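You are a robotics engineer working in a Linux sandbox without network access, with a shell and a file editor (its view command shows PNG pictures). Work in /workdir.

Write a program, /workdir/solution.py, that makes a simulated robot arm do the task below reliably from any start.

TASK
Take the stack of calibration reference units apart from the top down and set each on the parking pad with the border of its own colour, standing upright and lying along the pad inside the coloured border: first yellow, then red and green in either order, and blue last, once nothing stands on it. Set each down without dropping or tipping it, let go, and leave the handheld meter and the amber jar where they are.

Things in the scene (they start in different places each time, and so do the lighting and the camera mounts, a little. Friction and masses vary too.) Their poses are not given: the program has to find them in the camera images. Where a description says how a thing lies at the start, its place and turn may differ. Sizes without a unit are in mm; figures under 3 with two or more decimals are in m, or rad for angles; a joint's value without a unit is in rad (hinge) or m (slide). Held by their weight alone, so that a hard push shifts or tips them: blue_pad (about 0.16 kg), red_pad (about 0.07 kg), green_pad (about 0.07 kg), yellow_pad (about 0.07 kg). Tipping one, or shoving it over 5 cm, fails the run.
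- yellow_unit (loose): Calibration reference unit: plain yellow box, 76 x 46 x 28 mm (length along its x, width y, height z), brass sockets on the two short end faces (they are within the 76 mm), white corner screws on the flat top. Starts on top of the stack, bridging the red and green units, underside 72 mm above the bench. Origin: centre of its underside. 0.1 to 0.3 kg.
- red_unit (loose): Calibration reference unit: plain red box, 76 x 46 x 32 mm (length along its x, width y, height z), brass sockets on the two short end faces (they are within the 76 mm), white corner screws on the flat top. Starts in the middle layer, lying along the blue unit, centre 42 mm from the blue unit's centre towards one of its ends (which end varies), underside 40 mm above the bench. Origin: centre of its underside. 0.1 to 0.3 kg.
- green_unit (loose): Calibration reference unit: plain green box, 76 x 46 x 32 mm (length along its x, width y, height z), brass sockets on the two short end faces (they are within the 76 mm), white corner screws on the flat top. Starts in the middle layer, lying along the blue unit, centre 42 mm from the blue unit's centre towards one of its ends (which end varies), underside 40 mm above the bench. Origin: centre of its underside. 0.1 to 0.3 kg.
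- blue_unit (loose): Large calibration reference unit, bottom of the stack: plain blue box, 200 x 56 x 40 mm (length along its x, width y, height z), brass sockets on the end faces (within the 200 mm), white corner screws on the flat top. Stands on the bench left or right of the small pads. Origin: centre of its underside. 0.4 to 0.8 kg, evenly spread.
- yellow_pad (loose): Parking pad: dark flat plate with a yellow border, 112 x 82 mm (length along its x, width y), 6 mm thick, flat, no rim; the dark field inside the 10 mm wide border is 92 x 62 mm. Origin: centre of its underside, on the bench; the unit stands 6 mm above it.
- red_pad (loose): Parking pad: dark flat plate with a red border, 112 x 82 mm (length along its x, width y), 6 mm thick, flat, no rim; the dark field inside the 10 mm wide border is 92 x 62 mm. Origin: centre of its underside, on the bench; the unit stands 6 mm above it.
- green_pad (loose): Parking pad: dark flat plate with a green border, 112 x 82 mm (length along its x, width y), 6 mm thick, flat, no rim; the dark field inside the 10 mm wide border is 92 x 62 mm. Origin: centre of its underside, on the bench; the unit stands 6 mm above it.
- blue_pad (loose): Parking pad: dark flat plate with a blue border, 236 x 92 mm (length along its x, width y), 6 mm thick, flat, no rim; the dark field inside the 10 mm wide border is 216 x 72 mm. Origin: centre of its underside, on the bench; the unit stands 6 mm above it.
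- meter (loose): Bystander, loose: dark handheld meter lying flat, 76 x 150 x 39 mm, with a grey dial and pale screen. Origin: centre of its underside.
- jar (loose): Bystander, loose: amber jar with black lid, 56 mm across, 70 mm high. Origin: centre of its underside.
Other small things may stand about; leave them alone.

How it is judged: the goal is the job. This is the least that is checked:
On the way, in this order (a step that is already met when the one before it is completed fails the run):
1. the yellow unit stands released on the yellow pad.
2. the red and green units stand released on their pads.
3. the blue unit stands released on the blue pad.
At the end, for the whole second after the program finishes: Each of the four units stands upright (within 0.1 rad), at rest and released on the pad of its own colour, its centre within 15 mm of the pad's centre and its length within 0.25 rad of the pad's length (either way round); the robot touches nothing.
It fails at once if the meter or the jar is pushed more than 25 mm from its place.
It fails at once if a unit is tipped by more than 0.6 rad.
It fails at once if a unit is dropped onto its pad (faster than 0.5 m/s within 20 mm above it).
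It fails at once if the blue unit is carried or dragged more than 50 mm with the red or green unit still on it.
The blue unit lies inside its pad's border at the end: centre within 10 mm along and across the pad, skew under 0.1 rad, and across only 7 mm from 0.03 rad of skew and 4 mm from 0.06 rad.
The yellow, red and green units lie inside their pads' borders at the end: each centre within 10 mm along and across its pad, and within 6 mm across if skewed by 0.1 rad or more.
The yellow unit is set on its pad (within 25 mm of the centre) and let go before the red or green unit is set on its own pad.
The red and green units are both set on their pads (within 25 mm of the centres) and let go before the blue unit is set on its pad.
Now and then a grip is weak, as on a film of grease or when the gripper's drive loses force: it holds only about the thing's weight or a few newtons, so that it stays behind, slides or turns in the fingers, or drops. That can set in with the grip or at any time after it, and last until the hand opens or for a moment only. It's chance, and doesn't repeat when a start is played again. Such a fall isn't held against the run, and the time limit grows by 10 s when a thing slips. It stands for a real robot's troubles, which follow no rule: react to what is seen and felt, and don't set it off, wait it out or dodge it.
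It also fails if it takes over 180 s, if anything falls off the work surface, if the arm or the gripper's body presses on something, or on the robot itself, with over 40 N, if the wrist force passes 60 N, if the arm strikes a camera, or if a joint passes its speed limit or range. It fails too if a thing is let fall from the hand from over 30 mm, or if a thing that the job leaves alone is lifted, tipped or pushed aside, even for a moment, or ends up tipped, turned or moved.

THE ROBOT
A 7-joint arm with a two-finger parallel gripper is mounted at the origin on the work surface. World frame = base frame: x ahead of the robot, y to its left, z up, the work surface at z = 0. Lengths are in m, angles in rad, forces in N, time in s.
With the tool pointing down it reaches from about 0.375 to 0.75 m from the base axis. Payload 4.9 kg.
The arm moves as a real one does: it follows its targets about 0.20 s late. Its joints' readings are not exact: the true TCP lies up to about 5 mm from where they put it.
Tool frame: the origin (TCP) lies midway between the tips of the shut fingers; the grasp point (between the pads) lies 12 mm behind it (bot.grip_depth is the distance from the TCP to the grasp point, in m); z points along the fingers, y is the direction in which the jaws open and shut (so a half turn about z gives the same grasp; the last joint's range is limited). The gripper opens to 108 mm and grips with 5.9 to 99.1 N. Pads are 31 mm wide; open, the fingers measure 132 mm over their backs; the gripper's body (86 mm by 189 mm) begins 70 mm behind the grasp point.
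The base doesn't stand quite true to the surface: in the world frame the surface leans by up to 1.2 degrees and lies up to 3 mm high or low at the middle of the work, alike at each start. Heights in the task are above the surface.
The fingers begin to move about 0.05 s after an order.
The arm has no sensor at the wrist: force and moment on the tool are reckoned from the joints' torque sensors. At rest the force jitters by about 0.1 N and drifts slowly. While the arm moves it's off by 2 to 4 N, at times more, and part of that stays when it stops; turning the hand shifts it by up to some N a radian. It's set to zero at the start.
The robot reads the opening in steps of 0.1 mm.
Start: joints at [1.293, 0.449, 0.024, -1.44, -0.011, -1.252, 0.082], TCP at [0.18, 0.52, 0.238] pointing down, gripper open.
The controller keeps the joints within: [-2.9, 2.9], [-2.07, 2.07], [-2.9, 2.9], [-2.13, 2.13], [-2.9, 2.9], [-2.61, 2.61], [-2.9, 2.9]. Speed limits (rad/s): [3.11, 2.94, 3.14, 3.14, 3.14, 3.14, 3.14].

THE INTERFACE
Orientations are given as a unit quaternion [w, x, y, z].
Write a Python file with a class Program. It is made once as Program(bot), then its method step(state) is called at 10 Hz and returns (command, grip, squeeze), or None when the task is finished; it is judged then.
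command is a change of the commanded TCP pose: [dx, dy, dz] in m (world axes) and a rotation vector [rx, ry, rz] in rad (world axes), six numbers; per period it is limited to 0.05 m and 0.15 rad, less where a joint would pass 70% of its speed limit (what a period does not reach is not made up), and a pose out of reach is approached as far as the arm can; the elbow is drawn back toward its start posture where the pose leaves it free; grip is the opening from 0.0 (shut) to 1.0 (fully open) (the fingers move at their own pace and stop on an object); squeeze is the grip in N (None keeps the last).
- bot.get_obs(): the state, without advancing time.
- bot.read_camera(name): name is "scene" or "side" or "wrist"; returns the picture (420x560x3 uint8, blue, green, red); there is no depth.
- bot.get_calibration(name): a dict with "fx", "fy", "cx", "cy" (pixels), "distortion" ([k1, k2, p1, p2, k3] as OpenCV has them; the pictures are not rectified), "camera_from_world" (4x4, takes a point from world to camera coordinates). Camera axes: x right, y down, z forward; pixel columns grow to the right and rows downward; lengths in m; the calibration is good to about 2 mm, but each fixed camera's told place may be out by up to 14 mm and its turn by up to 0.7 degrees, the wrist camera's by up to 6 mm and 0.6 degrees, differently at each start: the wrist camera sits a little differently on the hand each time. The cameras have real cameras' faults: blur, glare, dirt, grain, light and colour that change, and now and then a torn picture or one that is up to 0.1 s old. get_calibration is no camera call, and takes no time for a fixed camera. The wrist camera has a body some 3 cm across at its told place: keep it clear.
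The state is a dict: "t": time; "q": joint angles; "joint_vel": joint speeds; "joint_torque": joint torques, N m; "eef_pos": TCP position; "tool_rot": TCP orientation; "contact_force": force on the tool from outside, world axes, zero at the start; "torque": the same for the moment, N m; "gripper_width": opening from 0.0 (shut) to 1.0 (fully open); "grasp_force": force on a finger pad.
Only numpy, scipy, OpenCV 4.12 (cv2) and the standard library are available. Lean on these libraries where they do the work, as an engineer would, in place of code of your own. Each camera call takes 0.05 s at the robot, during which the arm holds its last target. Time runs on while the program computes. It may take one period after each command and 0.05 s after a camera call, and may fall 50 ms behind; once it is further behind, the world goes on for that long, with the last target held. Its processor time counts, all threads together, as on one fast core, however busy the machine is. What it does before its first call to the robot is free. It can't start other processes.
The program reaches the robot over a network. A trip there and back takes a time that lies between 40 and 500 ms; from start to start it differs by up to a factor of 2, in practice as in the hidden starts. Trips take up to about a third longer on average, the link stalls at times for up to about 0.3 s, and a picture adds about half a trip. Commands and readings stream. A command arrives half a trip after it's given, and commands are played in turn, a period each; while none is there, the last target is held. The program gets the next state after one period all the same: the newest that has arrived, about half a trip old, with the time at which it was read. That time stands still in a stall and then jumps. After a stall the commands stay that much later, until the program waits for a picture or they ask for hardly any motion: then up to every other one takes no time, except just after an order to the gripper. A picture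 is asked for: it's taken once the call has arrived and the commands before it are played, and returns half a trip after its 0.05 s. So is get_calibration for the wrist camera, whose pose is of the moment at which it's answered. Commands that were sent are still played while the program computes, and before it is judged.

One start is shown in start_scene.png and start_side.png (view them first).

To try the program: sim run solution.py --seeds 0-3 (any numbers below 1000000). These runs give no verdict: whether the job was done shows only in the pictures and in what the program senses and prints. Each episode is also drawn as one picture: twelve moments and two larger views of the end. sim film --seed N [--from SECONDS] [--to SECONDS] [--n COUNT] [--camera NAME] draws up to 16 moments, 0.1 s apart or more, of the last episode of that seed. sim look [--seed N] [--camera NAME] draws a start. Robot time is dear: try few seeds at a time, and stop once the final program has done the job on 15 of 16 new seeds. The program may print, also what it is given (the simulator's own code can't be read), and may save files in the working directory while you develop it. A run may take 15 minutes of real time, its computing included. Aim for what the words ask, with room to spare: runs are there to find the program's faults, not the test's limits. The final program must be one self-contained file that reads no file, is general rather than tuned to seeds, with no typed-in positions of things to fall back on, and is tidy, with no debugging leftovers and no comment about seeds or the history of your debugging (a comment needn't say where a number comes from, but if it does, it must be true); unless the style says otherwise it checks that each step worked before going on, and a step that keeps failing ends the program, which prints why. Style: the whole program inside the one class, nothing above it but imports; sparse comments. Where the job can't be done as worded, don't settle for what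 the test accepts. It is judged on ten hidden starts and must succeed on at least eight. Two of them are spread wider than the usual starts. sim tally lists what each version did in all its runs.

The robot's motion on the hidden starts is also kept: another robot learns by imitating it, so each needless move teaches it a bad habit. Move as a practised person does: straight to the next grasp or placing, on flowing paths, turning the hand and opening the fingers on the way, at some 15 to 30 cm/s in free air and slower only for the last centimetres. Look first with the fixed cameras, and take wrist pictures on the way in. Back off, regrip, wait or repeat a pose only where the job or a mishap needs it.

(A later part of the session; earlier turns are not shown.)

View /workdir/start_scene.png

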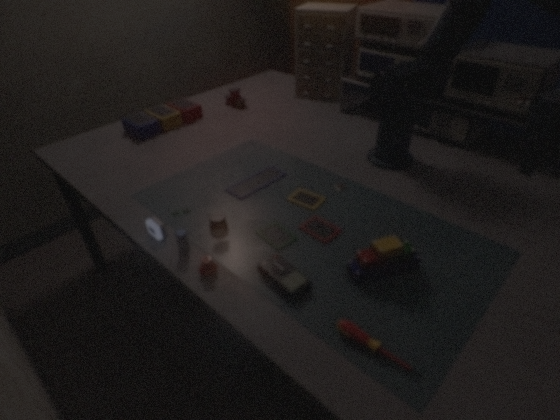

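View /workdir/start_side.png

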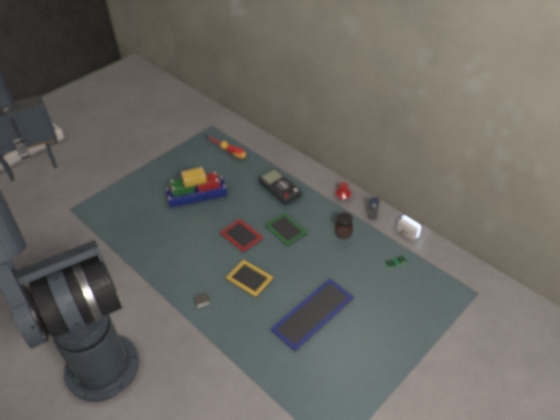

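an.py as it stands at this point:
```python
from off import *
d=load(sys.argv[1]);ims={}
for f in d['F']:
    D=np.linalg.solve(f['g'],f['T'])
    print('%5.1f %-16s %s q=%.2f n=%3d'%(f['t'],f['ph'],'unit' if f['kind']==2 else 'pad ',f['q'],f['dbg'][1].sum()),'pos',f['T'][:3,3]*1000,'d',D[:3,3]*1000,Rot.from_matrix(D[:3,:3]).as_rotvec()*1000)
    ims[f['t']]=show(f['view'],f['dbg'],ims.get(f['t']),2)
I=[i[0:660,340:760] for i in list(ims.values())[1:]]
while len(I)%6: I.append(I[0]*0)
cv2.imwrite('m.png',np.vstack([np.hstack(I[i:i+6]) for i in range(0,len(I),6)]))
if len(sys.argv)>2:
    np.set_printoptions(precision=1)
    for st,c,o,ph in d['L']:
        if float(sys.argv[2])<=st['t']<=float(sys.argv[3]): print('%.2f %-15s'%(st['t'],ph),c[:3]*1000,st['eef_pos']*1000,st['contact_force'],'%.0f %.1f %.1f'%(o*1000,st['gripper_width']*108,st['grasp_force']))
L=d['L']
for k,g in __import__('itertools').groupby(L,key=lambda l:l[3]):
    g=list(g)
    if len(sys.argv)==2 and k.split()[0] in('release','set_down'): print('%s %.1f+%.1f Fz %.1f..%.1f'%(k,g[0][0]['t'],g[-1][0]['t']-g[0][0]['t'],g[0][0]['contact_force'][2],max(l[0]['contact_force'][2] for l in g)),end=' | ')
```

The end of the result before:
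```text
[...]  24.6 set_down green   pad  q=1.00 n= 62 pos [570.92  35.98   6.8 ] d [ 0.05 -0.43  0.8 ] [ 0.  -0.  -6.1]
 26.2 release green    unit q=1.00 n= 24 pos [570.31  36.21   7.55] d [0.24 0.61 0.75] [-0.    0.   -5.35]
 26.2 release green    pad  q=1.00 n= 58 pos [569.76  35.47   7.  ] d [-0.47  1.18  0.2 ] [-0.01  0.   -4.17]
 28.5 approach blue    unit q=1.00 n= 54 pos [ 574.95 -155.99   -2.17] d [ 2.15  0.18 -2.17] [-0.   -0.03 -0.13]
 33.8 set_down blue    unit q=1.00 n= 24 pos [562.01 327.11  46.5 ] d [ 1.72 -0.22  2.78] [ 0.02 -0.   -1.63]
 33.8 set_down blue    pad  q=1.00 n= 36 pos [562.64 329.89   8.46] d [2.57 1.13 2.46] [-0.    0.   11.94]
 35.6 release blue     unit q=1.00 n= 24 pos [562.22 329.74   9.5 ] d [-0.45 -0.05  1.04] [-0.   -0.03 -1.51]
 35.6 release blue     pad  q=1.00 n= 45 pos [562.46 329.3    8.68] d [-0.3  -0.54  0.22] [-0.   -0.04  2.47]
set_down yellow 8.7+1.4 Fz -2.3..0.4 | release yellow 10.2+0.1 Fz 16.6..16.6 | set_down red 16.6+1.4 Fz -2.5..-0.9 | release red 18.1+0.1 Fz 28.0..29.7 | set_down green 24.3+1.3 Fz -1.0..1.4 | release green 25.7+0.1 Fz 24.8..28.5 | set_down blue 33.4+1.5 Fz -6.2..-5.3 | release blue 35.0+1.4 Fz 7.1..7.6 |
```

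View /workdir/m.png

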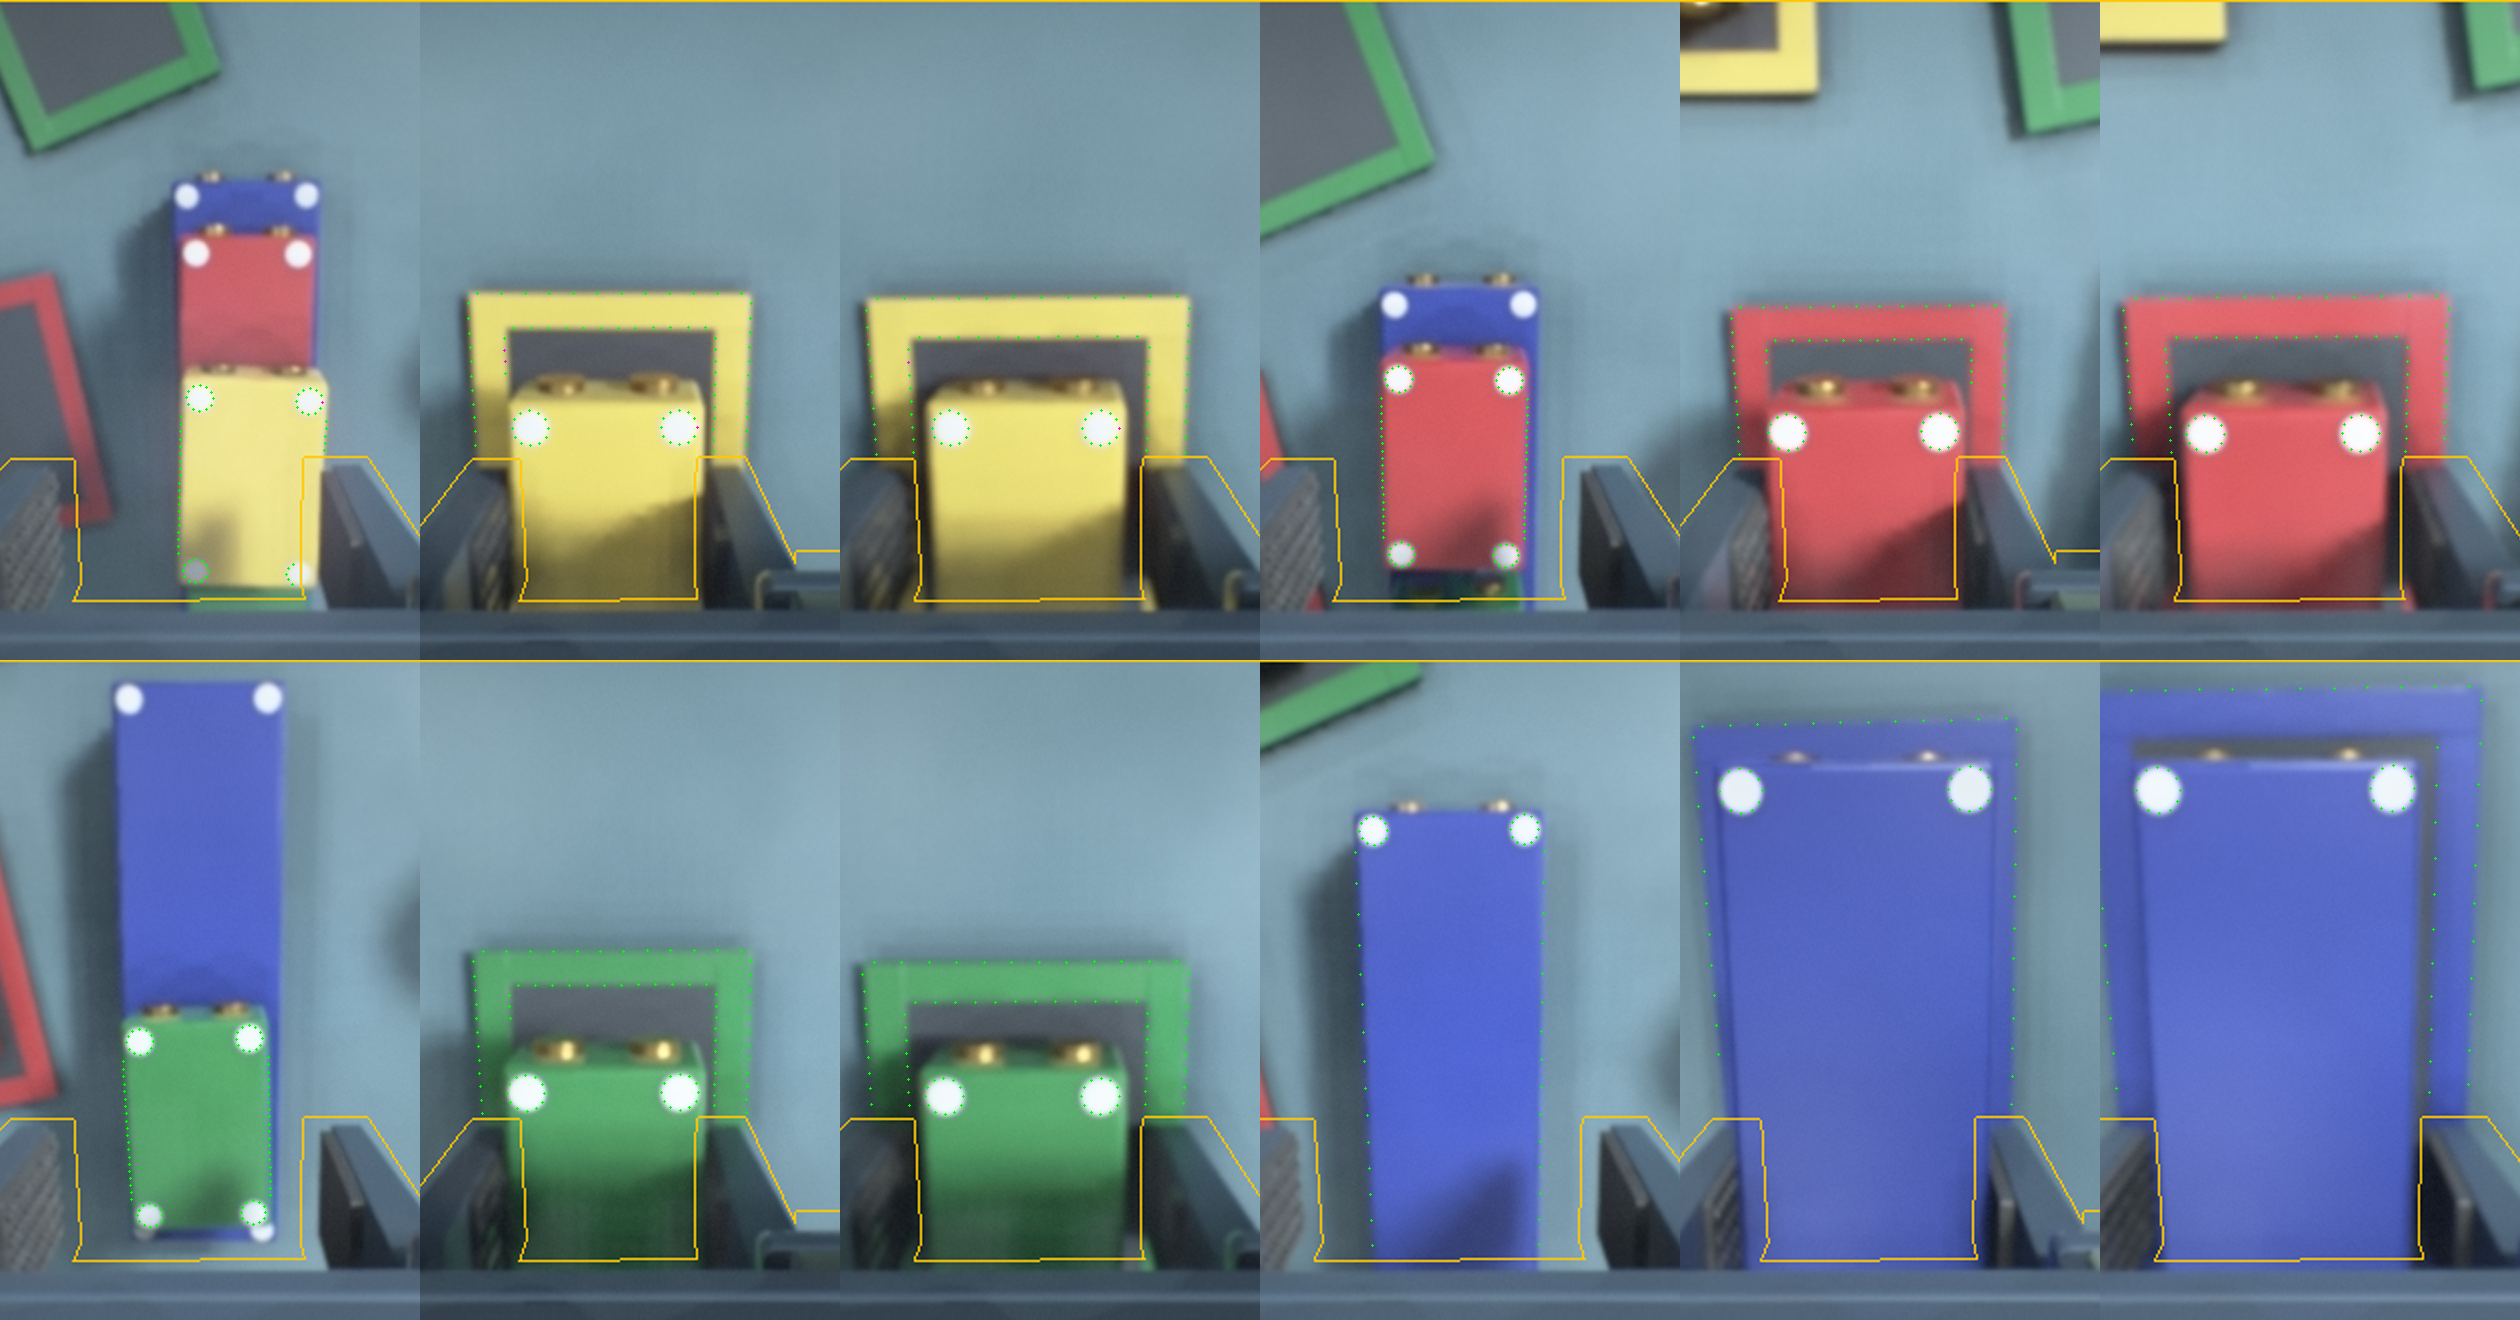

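```bash
cd /workdir; python3 an.py 5 35 40.6 | tail -52
```

View /workdir/pics/film_18_5.png

```text
35.02 grasp blue      [ 568.  -314.1   16.6] [ 568.  -314.6   63.2] [ 2.8 -1.2 -0.3] 78 78.0 0.0
35.12 grasp blue      [ 568.  -314.1   11.5] [ 567.8 -314.3   53.4] [ 3.5 -1.9  0.2] 78 78.0 0.0
35.21 grasp blue      [ 568.  -314.1    9. ] [ 567.8 -314.2   44.7] [ 3.1 -2.9 -0.8] 78 78.0 0.0
35.32 grasp blue      [ 568.  -314.1    8.4] [ 567.9 -314.2   35.5] [ 2.9 -1.8  0.7] 78 78.0 0.0
35.42 grasp blue      [ 568.  -314.1    8.4] [ 568.  -314.2   27.8] [ 3.8 -1.8  0.3] 0 78.0 0.0
35.52 grasp blue      [ 568.  -314.1    8.4] [ 568.  -314.3   20.6] [ 2.9 -1.   0.9] 0 78.0 0.0
35.62 grasp blue      [ 568.  -314.1    8.4] [ 567.9 -314.2   14.7] [ 3.8 -2.4  0.8] 0 78.0 0.0
35.72 grasp blue      [ 568.  -314.1    8.4] [ 567.9 -314.2   10.7] [ 2.9 -1.3  0.9] 0 78.0 0.0
35.82 grasp blue      [ 568.  -314.1    8.4] [ 567.9 -314.2    8.8] [ 2.2 -1.6  0.4] 0 72.6 0.0
35.92 grasp blue      [ 568.  -314.1    8.4] [ 567.8 -314.2    8.1] [ 2.6 -1.6 -0.1] 0 60.5 0.0
36.02 carry blue      [ 568.  -314.1    9.9] [ 567.8 -314.1    8. ] [ 2.7 -1.   1.7] 0 56.1 22.0
36.12 carry blue      [ 568.  -314.1   15.9] [ 567.8 -314.1    8. ] [2.6 0.1 3.9] 0 56.1 22.0
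36.22 carry blue      [ 568.  -314.1   28. ] [ 567.9 -314.1    7.9] [2.4 0.1 3.8] 0 56.1 22.0
36.32 carry blue      [ 568.  -314.1   44.5] [ 567.9 -314.1    7.8] [2.8 0.6 4.1] 0 56.1 22.0
36.42 carry blue      [ 568.  -314.1   62.6] [ 568.  -314.2    7.7] [2.5 0.5 2. ] 0 56.1 22.0
36.52 carry blue      [ 567.9 -313.3   80.2] [ 567.9 -314.1    8. ] [ 4.7 -1.5 -3.8] 0 56.1 22.0
36.62 carry blue      [ 567.4 -308.7   95.3] [ 567.  -313.7   10.9] [ 2.8 -1.9 -5. ] 0 56.1 22.0
36.72 carry blue      [ 566.2 -296.3  105.4] [ 567.  -313.8   19.9] [ 3.4 -3.  -3.8] 0 56.1 22.0
36.82 carry blue      [ 564.  -275.4  110. ] [ 567.6 -314.3   34.4] [ 2.4 -3.  -5.1] 0 56.0 22.0
36.92 carry blue      [ 562.5 -260.7  113.2] [ 568.3 -315.    51.9] [ 2.9 -2.7  1.6] 0 36.8 0.0
37.02 carry blue      [ 561.7 -252.3  115. ] [ 568.4 -315.1   69.5] [ 3.  -2.7 -0.4] 0 10.5 0.0
37.12 carry blue      [ 561.4 -249.2  115.7] [ 568.  -311.8   85.1] [ 1.8 -1.5 -0.6] 0 1.3 0.0
37.22 approach blue   [ 561.6 -251.6  115.2] [ 568.  -302.5   97.2] [ 2.4 -3.6  2.7] 0 0.4 0.0
37.32 approach blue   [ 562.6 -261.1  113.2] [ 566.  -286.7  104.7] [ 3.2 -2.9  0.3] 0 0.4 0.0
37.42 approach blue   [ 564.4 -278.4  108.6] [ 564.1 -270.4  109.8] [ 2.4 -1.   1.7] 0 0.4 0.0
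37.52 approach blue   [ 566.3 -297.   100.9] [ 563.3 -258.9  112.9] [ 4.8 -3.9  1.8] 0 0.4 0.0
37.62 approach blue   [ 567.5 -309.1   92.1] [ 562.4 -253.   114.2] [ 3.6 -2.5  0.2] 78 0.4 0.0
37.72 approach blue   [ 567.9 -313.4   84.5] [ 562.  -252.4  114.3] [ 4.2 -1.9 -1. ] 78 0.4 0.0
37.82 approach blue   [ 568.  -314.1   79.8] [ 562.9 -257.7  113.6] [ 3.7 -0.7 -0.3] 78 0.4 0.0
37.92 approach blue   [ 568.  -314.1   77.9] [ 564.2 -270.5  110.5] [ 2.7 -1.2  0.3] 78 0.4 0.0
38.02 approach blue   [ 568.  -314.1   77.4] [ 565.4 -286.9  104. ] [ 2.9 -0.   1. ] 78 5.8 0.0
38.12 grasp blue      [ 568.2 -313.8   76.1] [ 565.6 -300.8   95.5] [ 1.7 -2.3  0.5] 78 18.1 0.0
38.67 grasp blue      [ 568.1 -314.    72. ] [ 568.2 -314.1   77.3] [ 2.6 -3.5 -0.8] 78 77.7 0.0
38.77 grasp blue      [ 568.  -314.5   64. ] [ 568.2 -314.2   77.1] [ 3.1 -3.4 -0.9] 78 78.0 0.0
38.88 grasp blue      [ 567.8 -315.    53.5] [ 568.1 -314.2   76.9] [ 3.3 -3.6 -0.8] 78 78.0 0.0
38.98 grasp blue      [ 567.7 -315.4   43.3] [ 568.1 -314.2   76.7] [ 2.9 -2.8 -0.8] 78 78.0 0.0
39.08 grasp blue      [ 567.7 -315.6   34.2] [ 568.3 -314.7   76. ] [ 3.4 -2.8 -0. ] 78 78.0 0.0
39.17 grasp blue      [ 567.7 -315.6   25.8] [ 568.6 -315.3   73.4] [ 3.3 -2.5  0.8] 78 78.0 0.0
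39.27 grasp blue      [ 567.7 -315.6   18.2] [ 568.3 -315.6   67.5] [ 3.9 -3.2  0. ] 78 78.0 0.0
39.38 grasp blue      [ 567.7 -315.6   12.8] [ 567.9 -315.7   58.7] [ 2.2 -1.9  1.2] 78 78.0 0.0
39.48 grasp blue      [ 567.7 -315.6   10. ] [ 567.5 -315.8   48.7] [ 3.2 -1.6  0.7] 78 78.0 0.0
39.58 grasp blue      [ 567.7 -315.6    9.3] [ 567.3 -315.8   39.2] [ 2.8 -1.8  1.5] 78 78.0 0.0
39.67 grasp blue      [ 567.7 -315.6    9.3] [ 567.4 -315.9   30.5] [ 3.7 -1.7 -0.8] 0 78.0 0.0
39.77 grasp blue      [ 567.7 -315.6    9.3] [ 567.4 -315.8   22.7] [ 2.8 -0.4  0.6] 0 78.0 0.0
39.88 grasp blue      [ 567.7 -315.6    9.3] [ 567.4 -315.9   16.4] [ 3.4 -1.5  0.7] 0 78.0 0.0
39.98 grasp blue      [ 567.7 -315.6    9.3] [ 567.3 -316.    12.2] [ 2.2 -3.1  0.3] 0 78.0 0.0
40.08 grasp blue      [ 567.7 -315.6    9.3] [ 567.4 -316.1   10.1] [ 2.4 -2.9  0.6] 0 72.6 0.0
40.17 grasp blue      [ 567.7 -315.6    9.3] [ 567.5 -316.3    9.5] [ 3.2 -2.6  1.3] 0 60.5 0.0
40.27 carry blue      [ 567.7 -315.6   10.8] [ 567.6 -316.3    9.5] [ 3.  -2.   3.2] 0 56.3 22.0
40.38 carry blue      [ 567.7 -315.6   16.9] [ 567.6 -316.3    9.4] [ 2.9 -2.1  6.7] 0 56.3 22.0
40.48 carry blue      [ 567.7 -315.6   28.9] [ 567.6 -316.4    9.5] [ 3.2 -2.2  7.6] 0 56.3 22.0
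40.58 carry blue      [ 567.7 -315.6   45.5] [ 567.6 -316.3    9.5] [ 3.5 -2.3  8. ] 0 56.3 22.0
```

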